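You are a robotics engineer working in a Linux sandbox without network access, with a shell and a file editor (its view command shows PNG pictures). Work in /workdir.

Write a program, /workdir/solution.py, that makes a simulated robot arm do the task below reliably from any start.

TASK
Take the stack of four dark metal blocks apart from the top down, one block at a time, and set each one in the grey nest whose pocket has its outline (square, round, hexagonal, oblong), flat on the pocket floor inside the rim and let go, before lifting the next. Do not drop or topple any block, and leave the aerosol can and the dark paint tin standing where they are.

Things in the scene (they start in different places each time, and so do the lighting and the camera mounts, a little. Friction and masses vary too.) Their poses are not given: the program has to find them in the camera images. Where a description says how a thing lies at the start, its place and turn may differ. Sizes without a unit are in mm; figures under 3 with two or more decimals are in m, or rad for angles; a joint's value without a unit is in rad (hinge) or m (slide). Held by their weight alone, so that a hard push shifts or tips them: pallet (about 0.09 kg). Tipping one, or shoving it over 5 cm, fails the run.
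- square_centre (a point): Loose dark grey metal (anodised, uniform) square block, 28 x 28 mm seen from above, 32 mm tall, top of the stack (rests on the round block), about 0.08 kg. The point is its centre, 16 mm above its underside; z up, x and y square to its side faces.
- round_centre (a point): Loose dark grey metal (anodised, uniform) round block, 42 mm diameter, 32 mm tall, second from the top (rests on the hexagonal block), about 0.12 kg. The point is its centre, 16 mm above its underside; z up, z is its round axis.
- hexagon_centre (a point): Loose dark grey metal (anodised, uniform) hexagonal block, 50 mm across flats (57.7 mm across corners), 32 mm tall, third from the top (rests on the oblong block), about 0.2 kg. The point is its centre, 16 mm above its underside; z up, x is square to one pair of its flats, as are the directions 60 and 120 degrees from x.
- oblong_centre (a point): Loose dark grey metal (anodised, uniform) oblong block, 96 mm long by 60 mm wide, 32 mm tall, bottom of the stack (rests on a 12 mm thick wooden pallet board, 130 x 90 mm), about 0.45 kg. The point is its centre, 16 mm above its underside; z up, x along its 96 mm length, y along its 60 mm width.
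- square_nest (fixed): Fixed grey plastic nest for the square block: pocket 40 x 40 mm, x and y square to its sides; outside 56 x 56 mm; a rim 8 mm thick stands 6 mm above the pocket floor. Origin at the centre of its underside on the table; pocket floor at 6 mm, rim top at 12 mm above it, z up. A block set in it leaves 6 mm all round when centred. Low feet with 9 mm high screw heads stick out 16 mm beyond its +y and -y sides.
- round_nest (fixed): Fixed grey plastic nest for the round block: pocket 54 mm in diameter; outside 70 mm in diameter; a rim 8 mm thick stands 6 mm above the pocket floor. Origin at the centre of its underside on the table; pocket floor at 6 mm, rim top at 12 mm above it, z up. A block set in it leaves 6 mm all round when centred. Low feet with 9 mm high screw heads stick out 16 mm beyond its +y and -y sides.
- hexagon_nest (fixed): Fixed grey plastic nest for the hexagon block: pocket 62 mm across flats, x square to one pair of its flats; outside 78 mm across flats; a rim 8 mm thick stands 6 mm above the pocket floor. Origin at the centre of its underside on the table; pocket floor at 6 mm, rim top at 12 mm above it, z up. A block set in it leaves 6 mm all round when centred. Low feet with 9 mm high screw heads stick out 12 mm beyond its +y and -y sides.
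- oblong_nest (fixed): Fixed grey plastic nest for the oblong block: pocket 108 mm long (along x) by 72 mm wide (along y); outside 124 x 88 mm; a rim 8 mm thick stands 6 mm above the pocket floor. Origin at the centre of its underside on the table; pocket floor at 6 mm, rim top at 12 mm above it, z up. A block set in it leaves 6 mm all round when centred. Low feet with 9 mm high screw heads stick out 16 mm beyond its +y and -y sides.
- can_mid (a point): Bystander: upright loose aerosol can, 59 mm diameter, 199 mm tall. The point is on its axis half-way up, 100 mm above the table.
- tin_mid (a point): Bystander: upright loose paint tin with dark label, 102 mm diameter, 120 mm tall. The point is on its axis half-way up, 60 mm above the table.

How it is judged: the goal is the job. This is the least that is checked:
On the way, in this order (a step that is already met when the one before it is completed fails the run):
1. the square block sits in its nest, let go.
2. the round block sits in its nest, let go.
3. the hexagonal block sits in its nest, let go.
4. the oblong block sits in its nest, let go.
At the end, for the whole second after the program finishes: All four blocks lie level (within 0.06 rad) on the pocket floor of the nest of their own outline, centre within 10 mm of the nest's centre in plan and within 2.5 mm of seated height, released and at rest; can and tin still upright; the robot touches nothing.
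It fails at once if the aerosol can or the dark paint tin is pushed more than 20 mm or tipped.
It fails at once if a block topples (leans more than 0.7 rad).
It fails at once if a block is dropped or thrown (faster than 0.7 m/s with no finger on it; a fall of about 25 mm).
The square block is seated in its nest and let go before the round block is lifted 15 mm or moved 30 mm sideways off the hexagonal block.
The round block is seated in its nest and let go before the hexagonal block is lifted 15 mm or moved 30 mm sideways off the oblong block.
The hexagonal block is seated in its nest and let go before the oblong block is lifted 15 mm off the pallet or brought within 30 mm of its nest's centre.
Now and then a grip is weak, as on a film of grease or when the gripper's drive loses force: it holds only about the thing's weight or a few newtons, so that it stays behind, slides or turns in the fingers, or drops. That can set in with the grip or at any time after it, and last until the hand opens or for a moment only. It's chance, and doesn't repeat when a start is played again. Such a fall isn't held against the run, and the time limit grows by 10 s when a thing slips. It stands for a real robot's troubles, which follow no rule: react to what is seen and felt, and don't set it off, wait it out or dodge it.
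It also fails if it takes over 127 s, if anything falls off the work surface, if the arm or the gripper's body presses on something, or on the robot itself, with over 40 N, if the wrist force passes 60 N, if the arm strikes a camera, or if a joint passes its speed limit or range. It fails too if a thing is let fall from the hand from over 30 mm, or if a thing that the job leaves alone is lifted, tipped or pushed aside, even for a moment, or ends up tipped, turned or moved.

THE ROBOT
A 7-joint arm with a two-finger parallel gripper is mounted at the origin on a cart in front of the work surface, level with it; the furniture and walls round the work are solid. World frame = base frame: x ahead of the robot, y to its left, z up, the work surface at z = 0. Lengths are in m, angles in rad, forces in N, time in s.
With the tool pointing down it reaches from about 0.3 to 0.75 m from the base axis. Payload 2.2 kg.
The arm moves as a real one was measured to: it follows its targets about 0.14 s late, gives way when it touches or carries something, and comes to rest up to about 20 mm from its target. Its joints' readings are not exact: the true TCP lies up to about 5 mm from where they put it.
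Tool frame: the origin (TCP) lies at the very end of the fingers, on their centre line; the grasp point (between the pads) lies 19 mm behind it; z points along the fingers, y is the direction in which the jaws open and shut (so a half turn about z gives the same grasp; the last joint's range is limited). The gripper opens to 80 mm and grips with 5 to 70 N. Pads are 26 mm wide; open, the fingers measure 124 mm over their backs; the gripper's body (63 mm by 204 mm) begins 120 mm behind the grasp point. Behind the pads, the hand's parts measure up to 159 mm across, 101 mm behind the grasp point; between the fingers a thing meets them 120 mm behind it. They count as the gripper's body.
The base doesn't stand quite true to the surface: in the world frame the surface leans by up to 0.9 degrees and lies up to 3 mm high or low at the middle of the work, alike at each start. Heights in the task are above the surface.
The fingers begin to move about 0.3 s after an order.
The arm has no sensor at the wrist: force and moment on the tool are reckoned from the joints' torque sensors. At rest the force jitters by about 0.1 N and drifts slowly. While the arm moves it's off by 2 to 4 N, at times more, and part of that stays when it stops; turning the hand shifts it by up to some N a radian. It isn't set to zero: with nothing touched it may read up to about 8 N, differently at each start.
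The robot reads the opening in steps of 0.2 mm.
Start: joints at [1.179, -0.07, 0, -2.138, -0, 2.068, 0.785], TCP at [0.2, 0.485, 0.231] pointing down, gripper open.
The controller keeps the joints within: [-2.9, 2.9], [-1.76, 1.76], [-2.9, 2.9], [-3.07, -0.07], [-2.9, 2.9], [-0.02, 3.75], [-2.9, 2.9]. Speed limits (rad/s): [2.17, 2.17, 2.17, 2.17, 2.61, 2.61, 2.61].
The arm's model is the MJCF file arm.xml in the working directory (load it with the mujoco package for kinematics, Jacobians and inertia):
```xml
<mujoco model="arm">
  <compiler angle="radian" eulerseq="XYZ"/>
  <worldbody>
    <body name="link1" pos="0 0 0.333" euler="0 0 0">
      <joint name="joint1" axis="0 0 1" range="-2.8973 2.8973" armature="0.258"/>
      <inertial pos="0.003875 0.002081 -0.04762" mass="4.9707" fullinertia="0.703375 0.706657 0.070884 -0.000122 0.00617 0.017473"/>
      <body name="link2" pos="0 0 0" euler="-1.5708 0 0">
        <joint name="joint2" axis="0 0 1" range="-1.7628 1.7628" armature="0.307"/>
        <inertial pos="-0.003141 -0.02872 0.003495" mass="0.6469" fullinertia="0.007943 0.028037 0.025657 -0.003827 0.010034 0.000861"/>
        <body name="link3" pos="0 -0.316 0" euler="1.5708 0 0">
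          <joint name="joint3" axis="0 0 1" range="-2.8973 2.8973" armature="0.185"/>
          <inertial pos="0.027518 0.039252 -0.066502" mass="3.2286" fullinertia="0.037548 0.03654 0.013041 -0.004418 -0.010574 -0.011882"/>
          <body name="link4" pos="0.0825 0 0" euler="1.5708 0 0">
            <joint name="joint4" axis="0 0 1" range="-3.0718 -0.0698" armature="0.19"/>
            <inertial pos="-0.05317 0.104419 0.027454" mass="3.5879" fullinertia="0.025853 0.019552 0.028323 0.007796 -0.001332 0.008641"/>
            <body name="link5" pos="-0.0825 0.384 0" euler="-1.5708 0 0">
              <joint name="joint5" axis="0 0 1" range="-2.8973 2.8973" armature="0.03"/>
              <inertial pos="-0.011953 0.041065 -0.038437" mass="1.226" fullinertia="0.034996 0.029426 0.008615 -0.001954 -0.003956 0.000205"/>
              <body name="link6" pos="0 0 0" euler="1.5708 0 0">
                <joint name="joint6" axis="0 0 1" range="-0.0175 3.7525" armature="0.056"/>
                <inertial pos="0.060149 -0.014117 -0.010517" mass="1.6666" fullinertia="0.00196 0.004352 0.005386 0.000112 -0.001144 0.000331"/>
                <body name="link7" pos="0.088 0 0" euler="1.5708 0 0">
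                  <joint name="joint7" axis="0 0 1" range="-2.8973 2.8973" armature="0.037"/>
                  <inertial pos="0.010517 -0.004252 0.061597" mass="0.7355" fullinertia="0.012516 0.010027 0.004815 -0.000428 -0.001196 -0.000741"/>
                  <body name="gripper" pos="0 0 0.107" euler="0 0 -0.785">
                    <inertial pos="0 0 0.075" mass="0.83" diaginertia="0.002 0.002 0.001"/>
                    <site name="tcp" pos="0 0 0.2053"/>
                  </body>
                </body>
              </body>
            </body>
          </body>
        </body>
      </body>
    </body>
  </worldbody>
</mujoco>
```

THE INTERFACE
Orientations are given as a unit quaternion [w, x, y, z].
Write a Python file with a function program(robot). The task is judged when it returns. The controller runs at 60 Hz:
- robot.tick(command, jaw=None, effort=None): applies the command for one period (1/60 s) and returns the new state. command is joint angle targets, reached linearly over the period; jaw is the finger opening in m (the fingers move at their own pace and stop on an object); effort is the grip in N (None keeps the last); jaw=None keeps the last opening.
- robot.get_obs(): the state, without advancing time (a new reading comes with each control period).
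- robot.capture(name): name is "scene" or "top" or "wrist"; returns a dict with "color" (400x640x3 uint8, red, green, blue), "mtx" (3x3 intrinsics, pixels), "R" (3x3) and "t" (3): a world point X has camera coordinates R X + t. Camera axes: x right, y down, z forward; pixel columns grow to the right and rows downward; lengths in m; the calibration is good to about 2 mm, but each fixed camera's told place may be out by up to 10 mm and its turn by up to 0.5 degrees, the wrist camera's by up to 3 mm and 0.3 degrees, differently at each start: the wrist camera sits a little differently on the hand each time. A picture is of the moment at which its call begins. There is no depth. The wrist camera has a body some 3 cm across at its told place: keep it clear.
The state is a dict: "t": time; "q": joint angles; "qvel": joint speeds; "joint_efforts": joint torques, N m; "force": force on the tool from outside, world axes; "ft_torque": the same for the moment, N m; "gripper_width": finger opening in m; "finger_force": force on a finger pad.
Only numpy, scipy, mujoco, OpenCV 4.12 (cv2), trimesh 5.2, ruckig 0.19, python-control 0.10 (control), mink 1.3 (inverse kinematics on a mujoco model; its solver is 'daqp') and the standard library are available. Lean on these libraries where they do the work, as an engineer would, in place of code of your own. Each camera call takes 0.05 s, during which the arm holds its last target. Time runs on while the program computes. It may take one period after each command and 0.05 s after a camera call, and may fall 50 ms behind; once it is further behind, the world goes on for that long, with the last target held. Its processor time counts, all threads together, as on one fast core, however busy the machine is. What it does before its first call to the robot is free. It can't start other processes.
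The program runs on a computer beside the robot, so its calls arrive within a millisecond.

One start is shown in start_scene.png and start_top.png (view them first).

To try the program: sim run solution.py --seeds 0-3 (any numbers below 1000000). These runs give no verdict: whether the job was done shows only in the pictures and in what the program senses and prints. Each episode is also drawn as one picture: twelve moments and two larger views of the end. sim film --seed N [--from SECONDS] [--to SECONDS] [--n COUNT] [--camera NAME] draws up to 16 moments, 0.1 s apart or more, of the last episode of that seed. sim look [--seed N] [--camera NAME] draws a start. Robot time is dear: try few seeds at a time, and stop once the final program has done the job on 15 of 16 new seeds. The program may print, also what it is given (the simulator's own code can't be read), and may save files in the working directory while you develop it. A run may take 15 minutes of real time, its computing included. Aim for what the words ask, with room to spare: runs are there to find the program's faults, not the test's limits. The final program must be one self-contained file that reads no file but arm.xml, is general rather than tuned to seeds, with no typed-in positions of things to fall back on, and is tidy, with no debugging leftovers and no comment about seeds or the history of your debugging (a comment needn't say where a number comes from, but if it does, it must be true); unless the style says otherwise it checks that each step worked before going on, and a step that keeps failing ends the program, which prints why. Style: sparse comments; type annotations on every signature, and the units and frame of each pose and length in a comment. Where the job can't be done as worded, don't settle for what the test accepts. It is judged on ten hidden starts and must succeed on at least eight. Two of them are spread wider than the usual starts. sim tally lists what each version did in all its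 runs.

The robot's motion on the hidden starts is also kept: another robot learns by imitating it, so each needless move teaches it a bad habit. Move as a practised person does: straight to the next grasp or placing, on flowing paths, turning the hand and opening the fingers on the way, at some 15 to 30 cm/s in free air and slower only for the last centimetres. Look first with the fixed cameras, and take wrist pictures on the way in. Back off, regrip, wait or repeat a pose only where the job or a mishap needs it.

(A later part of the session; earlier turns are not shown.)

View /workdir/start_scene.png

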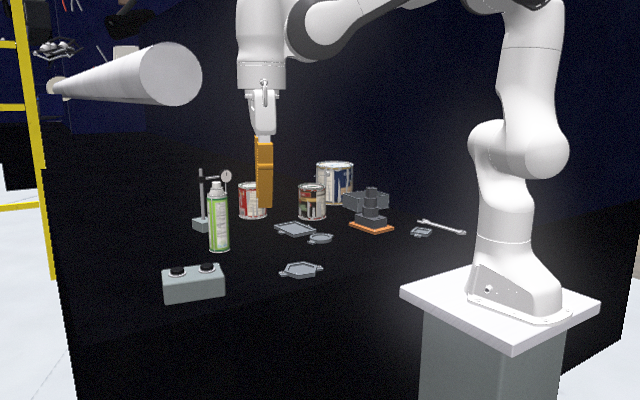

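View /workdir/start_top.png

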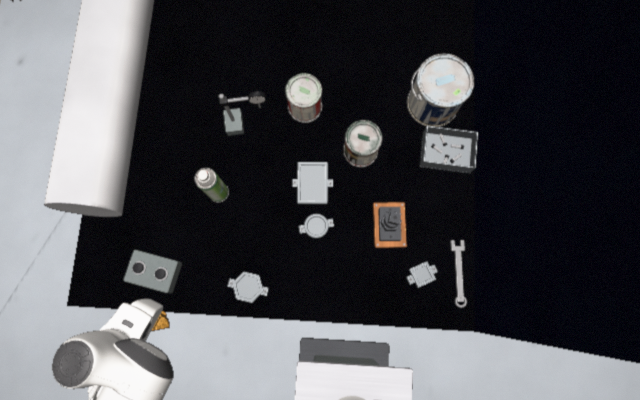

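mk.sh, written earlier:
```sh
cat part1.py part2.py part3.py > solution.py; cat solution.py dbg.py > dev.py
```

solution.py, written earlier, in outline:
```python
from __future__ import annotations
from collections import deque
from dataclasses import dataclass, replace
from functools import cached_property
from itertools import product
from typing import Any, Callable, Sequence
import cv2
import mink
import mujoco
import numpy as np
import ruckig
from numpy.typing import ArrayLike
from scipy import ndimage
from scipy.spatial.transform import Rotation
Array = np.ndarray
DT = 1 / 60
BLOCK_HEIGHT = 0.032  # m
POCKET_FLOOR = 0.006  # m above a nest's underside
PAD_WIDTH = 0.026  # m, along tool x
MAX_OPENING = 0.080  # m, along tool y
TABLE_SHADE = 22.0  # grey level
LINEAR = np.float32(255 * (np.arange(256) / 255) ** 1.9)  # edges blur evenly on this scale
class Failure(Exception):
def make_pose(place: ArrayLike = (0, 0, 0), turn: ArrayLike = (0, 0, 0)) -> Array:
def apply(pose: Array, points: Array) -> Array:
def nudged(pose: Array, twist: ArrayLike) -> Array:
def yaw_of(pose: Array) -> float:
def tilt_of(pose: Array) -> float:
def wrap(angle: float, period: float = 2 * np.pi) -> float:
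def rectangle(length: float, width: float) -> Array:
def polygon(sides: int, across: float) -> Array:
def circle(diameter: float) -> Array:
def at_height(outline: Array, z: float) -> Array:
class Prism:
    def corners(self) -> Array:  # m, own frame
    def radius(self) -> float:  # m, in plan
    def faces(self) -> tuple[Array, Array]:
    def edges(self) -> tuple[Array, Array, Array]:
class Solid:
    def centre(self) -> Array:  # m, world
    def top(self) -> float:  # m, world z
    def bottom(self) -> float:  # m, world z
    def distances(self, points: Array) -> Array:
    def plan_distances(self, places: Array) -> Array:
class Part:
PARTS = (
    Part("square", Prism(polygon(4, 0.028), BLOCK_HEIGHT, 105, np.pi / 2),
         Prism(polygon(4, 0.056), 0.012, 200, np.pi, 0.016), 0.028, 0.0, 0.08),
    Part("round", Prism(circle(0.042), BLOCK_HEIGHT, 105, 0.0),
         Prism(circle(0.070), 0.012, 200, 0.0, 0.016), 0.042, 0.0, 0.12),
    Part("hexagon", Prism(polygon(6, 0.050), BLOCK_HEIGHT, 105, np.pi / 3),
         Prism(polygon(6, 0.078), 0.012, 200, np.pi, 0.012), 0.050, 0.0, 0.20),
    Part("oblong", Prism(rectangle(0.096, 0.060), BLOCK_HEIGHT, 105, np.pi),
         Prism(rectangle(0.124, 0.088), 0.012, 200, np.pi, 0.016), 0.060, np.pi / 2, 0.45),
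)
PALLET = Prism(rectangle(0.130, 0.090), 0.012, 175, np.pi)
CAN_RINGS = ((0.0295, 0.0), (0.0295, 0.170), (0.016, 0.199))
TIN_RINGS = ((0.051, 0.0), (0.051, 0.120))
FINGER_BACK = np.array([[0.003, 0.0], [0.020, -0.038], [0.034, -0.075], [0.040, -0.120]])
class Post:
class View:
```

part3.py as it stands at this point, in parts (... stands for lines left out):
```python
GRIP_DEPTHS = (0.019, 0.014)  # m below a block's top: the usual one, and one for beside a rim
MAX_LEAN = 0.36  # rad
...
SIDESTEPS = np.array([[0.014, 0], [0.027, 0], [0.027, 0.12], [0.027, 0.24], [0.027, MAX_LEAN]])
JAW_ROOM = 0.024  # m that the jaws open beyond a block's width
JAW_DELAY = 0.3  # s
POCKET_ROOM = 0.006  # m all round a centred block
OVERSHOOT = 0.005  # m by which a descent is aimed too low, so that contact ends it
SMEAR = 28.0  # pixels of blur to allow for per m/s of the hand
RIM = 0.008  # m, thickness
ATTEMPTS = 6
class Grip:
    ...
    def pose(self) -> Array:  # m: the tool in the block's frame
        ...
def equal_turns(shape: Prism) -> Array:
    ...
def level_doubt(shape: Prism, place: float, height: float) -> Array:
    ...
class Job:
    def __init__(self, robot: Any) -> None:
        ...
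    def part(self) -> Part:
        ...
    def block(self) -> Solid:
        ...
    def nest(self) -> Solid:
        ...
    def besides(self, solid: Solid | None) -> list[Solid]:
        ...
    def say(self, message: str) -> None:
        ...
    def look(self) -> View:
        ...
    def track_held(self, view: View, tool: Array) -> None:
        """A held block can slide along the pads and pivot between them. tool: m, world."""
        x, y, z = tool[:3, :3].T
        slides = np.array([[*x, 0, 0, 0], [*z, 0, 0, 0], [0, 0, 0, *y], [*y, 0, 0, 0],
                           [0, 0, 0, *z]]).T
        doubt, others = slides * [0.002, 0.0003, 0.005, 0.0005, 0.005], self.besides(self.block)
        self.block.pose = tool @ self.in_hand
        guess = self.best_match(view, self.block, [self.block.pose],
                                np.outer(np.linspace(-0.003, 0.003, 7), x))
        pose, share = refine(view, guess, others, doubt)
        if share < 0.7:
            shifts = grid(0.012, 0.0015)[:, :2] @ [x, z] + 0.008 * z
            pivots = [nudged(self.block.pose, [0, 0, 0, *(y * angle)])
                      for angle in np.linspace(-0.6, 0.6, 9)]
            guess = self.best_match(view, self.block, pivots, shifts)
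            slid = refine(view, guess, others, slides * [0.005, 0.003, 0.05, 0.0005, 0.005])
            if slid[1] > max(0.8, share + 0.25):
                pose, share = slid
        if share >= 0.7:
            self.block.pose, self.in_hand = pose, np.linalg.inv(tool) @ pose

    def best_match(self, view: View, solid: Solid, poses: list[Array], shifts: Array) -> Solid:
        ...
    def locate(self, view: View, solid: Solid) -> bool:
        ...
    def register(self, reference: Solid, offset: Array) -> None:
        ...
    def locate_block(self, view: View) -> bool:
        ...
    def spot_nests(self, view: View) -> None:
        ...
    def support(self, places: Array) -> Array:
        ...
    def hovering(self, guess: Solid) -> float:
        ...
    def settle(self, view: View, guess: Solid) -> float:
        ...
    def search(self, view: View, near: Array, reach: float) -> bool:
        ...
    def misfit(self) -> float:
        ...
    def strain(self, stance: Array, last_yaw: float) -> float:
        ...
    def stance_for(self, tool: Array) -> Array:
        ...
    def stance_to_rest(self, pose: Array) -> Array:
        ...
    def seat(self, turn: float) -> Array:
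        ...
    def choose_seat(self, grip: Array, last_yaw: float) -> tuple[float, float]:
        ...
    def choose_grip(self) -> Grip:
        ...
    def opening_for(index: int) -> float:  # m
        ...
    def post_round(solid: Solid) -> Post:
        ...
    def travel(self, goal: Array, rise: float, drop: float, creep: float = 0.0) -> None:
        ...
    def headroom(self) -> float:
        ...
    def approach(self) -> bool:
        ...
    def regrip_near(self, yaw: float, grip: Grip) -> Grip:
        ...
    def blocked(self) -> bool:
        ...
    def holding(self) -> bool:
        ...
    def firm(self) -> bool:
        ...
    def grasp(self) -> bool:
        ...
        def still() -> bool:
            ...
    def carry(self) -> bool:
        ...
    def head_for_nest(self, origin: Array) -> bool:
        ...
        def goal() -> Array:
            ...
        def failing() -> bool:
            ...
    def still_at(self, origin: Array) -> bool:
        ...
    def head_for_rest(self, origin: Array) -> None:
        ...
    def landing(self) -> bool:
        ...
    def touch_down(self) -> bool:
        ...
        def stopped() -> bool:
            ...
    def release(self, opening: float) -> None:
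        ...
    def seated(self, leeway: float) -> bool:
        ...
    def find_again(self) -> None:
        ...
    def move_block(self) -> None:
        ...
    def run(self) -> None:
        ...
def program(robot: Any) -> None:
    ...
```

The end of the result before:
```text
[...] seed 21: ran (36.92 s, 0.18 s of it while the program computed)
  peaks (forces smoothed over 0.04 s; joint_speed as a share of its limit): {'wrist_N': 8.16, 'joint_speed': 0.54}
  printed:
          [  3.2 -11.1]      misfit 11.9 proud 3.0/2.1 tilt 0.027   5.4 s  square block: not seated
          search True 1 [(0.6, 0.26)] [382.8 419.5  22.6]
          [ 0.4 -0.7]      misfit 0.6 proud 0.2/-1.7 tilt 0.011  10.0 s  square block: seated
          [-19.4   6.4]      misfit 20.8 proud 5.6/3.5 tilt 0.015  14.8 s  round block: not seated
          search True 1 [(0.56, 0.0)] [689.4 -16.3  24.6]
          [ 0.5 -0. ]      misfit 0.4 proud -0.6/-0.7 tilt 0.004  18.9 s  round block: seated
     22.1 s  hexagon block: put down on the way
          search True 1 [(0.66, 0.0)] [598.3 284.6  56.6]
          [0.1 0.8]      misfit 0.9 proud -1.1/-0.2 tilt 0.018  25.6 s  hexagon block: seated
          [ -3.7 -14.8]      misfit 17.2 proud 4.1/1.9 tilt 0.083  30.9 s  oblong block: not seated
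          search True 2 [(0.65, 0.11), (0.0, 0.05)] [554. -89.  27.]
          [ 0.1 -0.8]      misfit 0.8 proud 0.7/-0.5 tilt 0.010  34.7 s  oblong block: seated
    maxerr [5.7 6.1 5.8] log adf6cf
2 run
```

```bash
cd /workdir; sed -i 's/max(0.8, share + 0.25)/max(0.7, share + 0.18)/' part3.py; sh mk.sh; mkdir -p looks; for s in $(seq 100 179); do f=$(sim look --seed $s --camera top | awk '{print $2}'); mv $f looks/$s.png 2>/dev/null || cp $f looks/$s.png; done
cat > t6.py <<'E'
import pickle,solution as S,sys
from solution import *
from multiprocessing import Pool
np.set_printoptions(precision=2,suppress=True,linewidth=200)
d=pickle.load(open('data/s10.pkl','rb'))
class R:
    def __init__(s,n):s.q=d['obs']['q'];s.t=0;s.j=None;s.n=n;s.w=.08;s.C=[];s.Q=[];s.S=[];s.H=[]
    def capture(s,n):return dict(d[n],color=cv2.imread(f'looks/{s.n}.png')[...,::-1].copy()) if n=='top' else d[n]
    def get_obs(s):return dict(t=s.t,q=s.q.copy(),qvel=0*s.q,gripper_width=s.w,finger_force=70,force=np.zeros(3))
    def tick(s,c,jaw,effort):
        j=s.j;s.q=j.arm.history[2];s.t+=DT;s.w=max(j.part.width-.002,s.w+np.clip(jaw-s.w,-.001,.001))
        s.C.append(clearance(apply(j.arm.tool_at(s.q),hand_points(s.w,j.camera)),j.bystanders));s.Q.append(s.q);s.S.append(j.arm.stance);s.H.append(j.arm.haste);return s.get_obs()
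def loc(s,v,o):s.seen.add(o);return True
Job.look=lambda s:None;Job.locate=loc;Job.seated=lambda s,l:True;Job.say=lambda s,m:None
mo=S.match_outline;sc=[]
def w(*a):r=mo(*a);sc.append(r[1]);return r
S.match_outline=w
def f(n):
    sc.clear();r=R(n);v=View(r.capture('top'));im=v.colour[...,::-1].copy()
    try:
        j=r.j=Job(r);g=np.random.default_rng(n)
        for i in(0,2):j.blocks[i].pose=j.blocks[i].pose@make_pose(turn=(0,0,g.uniform(-.7,.7)))
        for s in [j.pallet,*j.nests]: cv2.polylines(im,[np.int32(v.project(apply(s.pose,at_height(s.shape.outline,.006)))+.5)],True,(0,255,0))
        for s in j.bystanders: cv2.polylines(im,[np.int32(v.project(at_height(circle(2*s.radius)+s.place,s.top))+.5)],True,(0,0,255))
        j.run();Q=np.array(r.Q);St=np.array(r.S);m=j.arm.model.jnt_range
        t=f'{n} pal {sc[0]:.2f} nest {min(sc[1:]):.2f} posts {len(j.bystanders)} clear {min(r.C)*1e3:.0f} lim {min((Q-m[:,0]).min(),(m[:,1]-Q).min()):.2f} haste {max(r.H):.2f} lean {St[np.abs(St[:,4]).argmax(),4]:.2f} turn {np.abs(np.diff(St[:,3])).sum():.1f} zmax {St[:,2].max():.2f}/{St[250:,2].max():.2f} r {np.hypot(*St[:,:2].T).max():.2f} T {r.t:.1f}'
    except Failure as e:t=f'{n} FAIL {e}'
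    return t,im[70:330,170:490]
with Pool(4) as p:o=p.map(f,range(100,180))
print('\n'.join(t for t,_ in o))
for k in(0,1):cv2.imwrite(f'm{k}.png',np.vstack([np.hstack([o[min(k*42+i*6+j,79)][1] for j in range(6)]) for i in range(7)]))
E
OMP_NUM_THREADS=1 OPENBLAS_NUM_THREADS=1 python t6.py
```

View /workdir/m0.png

View /workdir/m1.png

```text
100 pal 0.64 nest 0.98 posts 3 clear 33 lim 0.42 haste 0.57 lean 0.00 turn 2.3 zmax 0.23/0.14 r 0.69 T 19.6
101 pal 0.79 nest 1.00 posts 4 clear 49 lim 0.44 haste 0.53 lean 0.00 turn 2.8 zmax 0.23/0.14 r 0.63 T 19.1
102 pal 0.55 nest 0.98 posts 4 clear 22 lim 0.52 haste 0.58 lean 0.00 turn 3.0 zmax 0.23/0.15 r 0.71 T 23.4
103 pal 0.71 nest 0.97 posts 4 clear 22 lim 0.41 haste 0.52 lean 0.00 turn 2.6 zmax 0.23/0.14 r 0.69 T 19.4
104 pal 0.61 nest 0.95 posts 5 clear 43 lim 0.50 haste 0.70 lean 0.00 turn 3.1 zmax 0.23/0.15 r 0.65 T 19.6
105 pal 0.56 nest 0.96 posts 4 clear 15 lim 0.56 haste 0.62 lean 0.00 turn 2.5 zmax 0.23/0.15 r 0.66 T 18.7
106 pal 0.61 nest 0.96 posts 4 clear 26 lim 0.39 haste 0.75 lean 0.00 turn 3.5 zmax 0.23/0.14 r 0.64 T 18.6
107 pal 0.67 nest 0.98 posts 5 clear 39 lim 0.33 haste 0.72 lean 0.00 turn 2.9 zmax 0.23/0.14 r 0.67 T 19.3
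108 pal 0.65 nest 0.97 posts 4 clear 26 lim 0.37 haste 0.69 lean 0.00 turn 2.1 zmax 0.23/0.14 r 0.67 T 20.2
109 pal 0.50 nest 0.93 posts 5 clear 13 lim 0.40 haste 0.68 lean 0.00 turn 3.2 zmax 0.23/0.17 r 0.68 T 24.0
110 pal 0.59 nest 0.98 posts 4 clear 33 lim 0.56 haste 0.53 lean 0.00 turn 2.4 zmax 0.23/0.14 r 0.65 T 21.8
111 pal 0.54 nest 0.96 posts 4 clear 33 lim 0.54 haste 0.66 lean 0.00 turn 3.0 zmax 0.23/0.16 r 0.62 T 18.4
112 pal 0.59 nest 0.98 posts 5 clear 9 lim 0.34 haste 0.84 lean 0.00 turn 4.4 zmax 0.23/0.14 r 0.64 T 22.1
113 pal 0.82 nest 0.98 posts 4 clear 39 lim 0.46 haste 0.61 lean 0.00 turn 2.3 zmax 0.23/0.14 r 0.65 T 18.9
114 pal 0.68 nest 0.96 posts 5 clear 15 lim 0.33 haste 0.73 lean 0.00 turn 3.3 zmax 0.23/0.14 r 0.72 T 20.7
115 pal 0.57 nest 0.99 posts 3 clear 33 lim 0.29 haste 0.53 lean 0.00 turn 2.4 zmax 0.23/0.14 r 0.60 T 22.0
116 pal 0.61 nest 0.95 posts 3 clear 24 lim 0.38 haste 0.46 lean 0.00 turn 2.2 zmax 0.23/0.15 r 0.69 T 19.9
117 pal 0.68 nest 0.97 posts 4 clear 31 lim 0.26 haste 0.58 lean 0.00 turn 1.9 zmax 0.23/0.14 r 0.58 T 22.0
118 pal 0.75 nest 0.98 posts 4 clear 29 lim 0.54 haste 0.64 lean 0.00 turn 2.4 zmax 0.23/0.15 r 0.70 T 19.9
119 pal 0.65 nest 0.98 posts 4 clear 43 lim 0.49 haste 0.44 lean 0.00 turn 2.6 zmax 0.23/0.14 r 0.65 T 20.3
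120 pal 0.55 nest 0.95 posts 5 clear 33 lim 0.42 haste 0.56 lean 0.00 turn 3.0 zmax 0.23/0.15 r 0.69 T 21.2
121 pal 0.81 nest 0.99 posts 3 clear 5 lim 0.44 haste 0.54 lean 0.00 turn 2.7 zmax 0.23/0.14 r 0.65 T 18.7
122 pal 0.61 nest 0.95 posts 4 clear 21 lim 0.54 haste 0.82 lean 0.00 turn 2.5 zmax 0.23/0.16 r 0.72 T 21.2
123 pal 0.71 nest 0.97 posts 4 clear 33 lim 0.71 haste 0.62 lean 0.00 turn 2.3 zmax 0.23/0.14 r 0.67 T 19.0
124 pal 0.59 nest 0.98 posts 6 clear 33 lim 0.49 haste 0.61 lean 0.00 turn 2.5 zmax 0.23/0.15 r 0.62 T 19.7
125 pal 0.64 nest 0.96 posts 4 clear 19 lim 0.47 haste 0.75 lean 0.00 turn 2.6 zmax 0.23/0.14 r 0.71 T 20.1
126 pal 0.55 nest 0.95 posts 4 clear 27 lim 0.62 haste 0.54 lean 0.00 turn 2.2 zmax 0.23/0.14 r 0.63 T 18.9
127 pal 0.58 nest 0.96 posts 4 clear 33 lim 0.44 haste 0.62 lean 0.00 turn 1.3 zmax 0.23/0.14 r 0.67 T 20.9
128 pal 0.53 nest 0.96 posts 4 clear 19 lim 0.63 haste 0.63 lean 0.00 turn 2.6 zmax 0.23/0.20 r 0.73 T 19.7
129 pal 0.56 nest 0.96 posts 4 clear 21 lim 0.37 haste 0.62 lean 0.00 turn 3.1 zmax 0.23/0.14 r 0.64 T 19.3
130 pal 0.71 nest 0.94 posts 5 clear 43 lim 0.50 haste 0.60 lean 0.00 turn 3.2 zmax 0.23/0.14 r 0.64 T 18.9
131 pal 0.79 nest 0.97 posts 4 clear 23 lim 0.51 haste 0.69 lean 0.00 turn 2.2 zmax 0.23/0.14 r 0.70 T 18.6
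132 pal 0.62 nest 0.98 posts 4 clear 43 lim 0.40 haste 0.51 lean 0.00 turn 1.9 zmax 0.23/0.15 r 0.68 T 20.6
133 pal 0.59 nest 0.99 posts 4 clear 6 lim 0.36 haste 0.58 lean 0.00 turn 2.6 zmax 0.23/0.15 r 0.61 T 23.1
134 pal 0.65 nest 0.98 posts 4 clear 42 lim 0.36 haste 0.65 lean 0.00 turn 3.2 zmax 0.23/0.14 r 0.64 T 20.2
135 pal 0.75 nest 0.98 posts 4 clear 11 lim 0.37 haste 0.73 lean 0.00 turn 3.3 zmax 0.23/0.15 r 0.66 T 21.3
136 pal 0.70 nest 0.98 posts 4 clear 18 lim 0.61 haste 0.43 lean 0.00 turn 2.2 zmax 0.23/0.14 r 0.69 T 19.5
137 pal 0.47 nest 0.95 posts 4 clear 1 lim 0.44 haste 0.58 lean 0.00 turn 3.2 zmax 0.23/0.15 r 0.70 T 22.3
138 pal 0.78 nest 0.98 posts 4 clear 33 lim 0.41 haste 0.72 lean 0.00 turn 3.2 zmax 0.23/0.14 r 0.69 T 19.6
139 pal 0.75 nest 0.97 posts 4 clear 46 lim 0.29 haste 0.59 lean 0.00 turn 3.6 zmax 0.23/0.14 r 0.63 T 19.1
140 pal 0.63 nest 0.98 posts 4 clear 56 lim 0.36 haste 0.50 lean 0.00 turn 2.6 zmax 0.23/0.14 r 0.64 T 20.1
141 pal 0.53 nest 0.97 posts 4 clear 30 lim 0.40 haste 0.81 lean 0.00 turn 3.0 zmax 0.23/0.14 r 0.65 T 19.9
142 pal 0.61 nest 0.95 posts 3 clear 20 lim 0.27 haste 0.50 lean 0.00 turn 3.8 zmax 0.23/0.15 r 0.64 T 21.4
143 pal 0.71 nest 0.97 posts 4 clear 20 lim 0.50 haste 0.69 lean 0.00 turn 2.9 zmax 0.23/0.14 r 0.71 T 23.1
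144 pal 0.72 nest 0.97 posts 4 clear 31 lim 0.47 haste 0.54 lean 0.00 turn 1.9 zmax 0.23/0.14 r 0.66 T 20.3
145 pal 0.76 nest 0.97 posts 4 clear 14 lim 0.63 haste 0.76 lean 0.00 turn 3.0 zmax 0.23/0.14 r 0.74 T 19.8
146 pal 0.68 nest 1.00 posts 4 clear 13 lim 0.45 haste 0.66 lean 0.00 turn 2.9 zmax 0.23/0.18 r 0.66 T 23.1
147 pal 0.61 nest 0.98 posts 4 clear 22 lim 0.38 haste 0.46 lean 0.00 turn 2.4 zmax 0.23/0.15 r 0.70 T 22.1
148 pal 0.59 nest 0.97 posts 6 clear -17 lim 0.37 haste 0.63 lean 0.00 turn 2.5 zmax 0.23/0.15 r 0.68 T 21.1
149 pal 0.63 nest 0.98 posts 5 clear 17 lim 0.27 haste 0.52 lean 0.00 turn 2.1 zmax 0.23/0.14 r 0.68 T 21.2
150 pal 0.70 nest 0.96 posts 5 clear 44 lim 0.51 haste 0.64 lean 0.00 turn 2.1 zmax 0.23/0.14 r 0.64 T 18.9
151 pal 0.67 nest 0.99 posts 3 clear 20 lim 0.53 haste 0.58 lean 0.00 turn 2.2 zmax 0.23/0.14 r 0.64 T 19.8
152 pal 0.66 nest 0.97 posts 4 clear 45 lim 0.58 haste 0.58 lean 0.00 turn 2.1 zmax 0.23/0.14 r 0.66 T 18.3
153 pal 0.65 nest 0.98 posts 4 clear 21 lim 0.32 haste 0.75 lean 0.00 turn 3.0 zmax 0.23/0.17 r 0.70 T 22.3
154 pal 0.54 nest 0.98 posts 4 clear 38 lim 0.70 haste 0.59 lean 0.00 turn 2.6 zmax 0.23/0.14 r 0.63 T 19.8
155 pal 0.58 nest 0.95 posts 5 clear 26 lim 0.74 haste 0.33 lean 0.00 turn 3.0 zmax 0.23/0.15 r 0.61 T 19.6
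156 pal 0.64 nest 0.99 posts 4 clear 37 lim 0.30 haste 0.59 lean 0.00 turn 2.6 zmax 0.23/0.15 r 0.65 T 22.5
157 pal 0.72 nest 0.97 posts 5 clear 30 lim 0.45 haste 0.48 lean 0.00 turn 3.0 zmax 0.23/0.15 r 0.63 T 19.8
158 pal 0.73 nest 0.99 posts 3 clear 31 lim 0.38 haste 0.58 lean 0.00 turn 2.3 zmax 0.23/0.15 r 0.64 T 21.1
159 pal 0.71 nest 0.99 posts 5 clear 25 lim 0.43 haste 0.50 lean 0.00 turn 2.0 zmax 0.23/0.14 r 0.63 T 17.6
160 pal 0.75 nest 0.97 posts 4 clear 22 lim 0.43 haste 0.79 lean 0.00 turn 2.6 zmax 0.23/0.14 r 0.59 T 19.8
161 pal 0.68 nest 0.95 posts 4 clear 26 lim 0.36 haste 0.76 lean 0.00 turn 2.7 zmax 0.23/0.14 r 0.64 T 22.6
162 pal 0.74 nest 0.99 posts 4 clear 12 lim 0.42 haste 0.63 lean 0.00 turn 2.2 zmax 0.23/0.14 r 0.71 T 20.6
163 pal 0.67 nest 0.98 posts 5 clear 15 lim 0.41 haste 0.62 lean 0.00 turn 2.6 zmax 0.23/0.15 r 0.71 T 21.7
164 pal 0.61 nest 0.95 posts 5 clear 13 lim 0.21 haste 0.67 lean -0.24 turn 4.5 zmax 0.23/0.17 r 0.66 T 22.4
165 pal 0.69 nest 0.98 posts 3 clear 18 lim 0.59 haste 0.42 lean 0.00 turn 1.7 zmax 0.23/0.14 r 0.70 T 21.5
166 pal 0.71 nest 0.98 posts 4 clear 110 lim 0.43 haste 0.74 lean 0.00 turn 4.1 zmax 0.23/0.14 r 0.56 T 20.3
167 pal 0.78 nest 0.98 posts 4 clear 33 lim 0.35 haste 0.78 lean 0.00 turn 2.4 zmax 0.23/0.14 r 0.63 T 18.9
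168 pal 0.46 nest 0.96 posts 4 clear 62 lim 0.31 haste 0.61 lean 0.00 turn 2.2 zmax 0.23/0.15 r 0.63 T 22.9
169 pal 0.54 nest 0.93 posts 4 clear 30 lim 0.52 haste 0.57 lean 0.00 turn 2.3 zmax 0.23/0.14 r 0.71 T 20.5
170 pal 0.44 nest 0.97 posts 4 clear 22 lim 0.63 haste 0.59 lean 0.00 turn 2.0 zmax 0.23/0.14 r 0.68 T 22.2
171 pal 0.67 nest 0.97 posts 5 clear 19 lim 0.28 haste 0.53 lean 0.00 turn 2.4 zmax 0.23/0.15 r 0.64 T 22.0
172 pal 0.71 nest 0.97 posts 5 clear 0 lim 0.47 haste 0.76 lean 0.00 turn 2.7 zmax 0.23/0.14 r 0.70 T 19.7
173 pal 0.79 nest 0.99 posts 4 clear 16 lim 0.60 haste 0.67 lean 0.00 turn 1.9 zmax 0.23/0.14 r 0.65 T 19.6
174 pal 0.61 nest 0.95 posts 5 clear 55 lim 0.35 haste 0.65 lean 0.00 turn 2.4 zmax 0.23/0.14 r 0.66 T 18.3
175 pal 0.57 nest 0.95 posts 5 clear 33 lim 0.62 haste 0.81 lean 0.00 turn 3.0 zmax 0.23/0.14 r 0.67 T 19.8
176 pal 0.73 nest 0.96 posts 4 clear 15 lim 0.43 haste 0.78 lean -0.12 turn 4.9 zmax 0.23/0.15 r 0.68 T 21.4
177 pal 0.64 nest 0.98 posts 3 clear 58 lim 0.28 haste 0.59 lean 0.00 turn 2.3 zmax 0.23/0.14 r 0.63 T 23.6
178 pal 0.63 nest 0.98 posts 4 clear 26 lim 0.64 haste 0.74 lean 0.00 turn 1.3 zmax 0.23/0.15 r 0.68 T 21.9
179 pal 0.74 nest 0.99 posts 4 clear 20 lim 0.56 haste 0.49 lean 0.00 turn 1.8 zmax 0.23/0.17 r 0.71 T 18.9
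```

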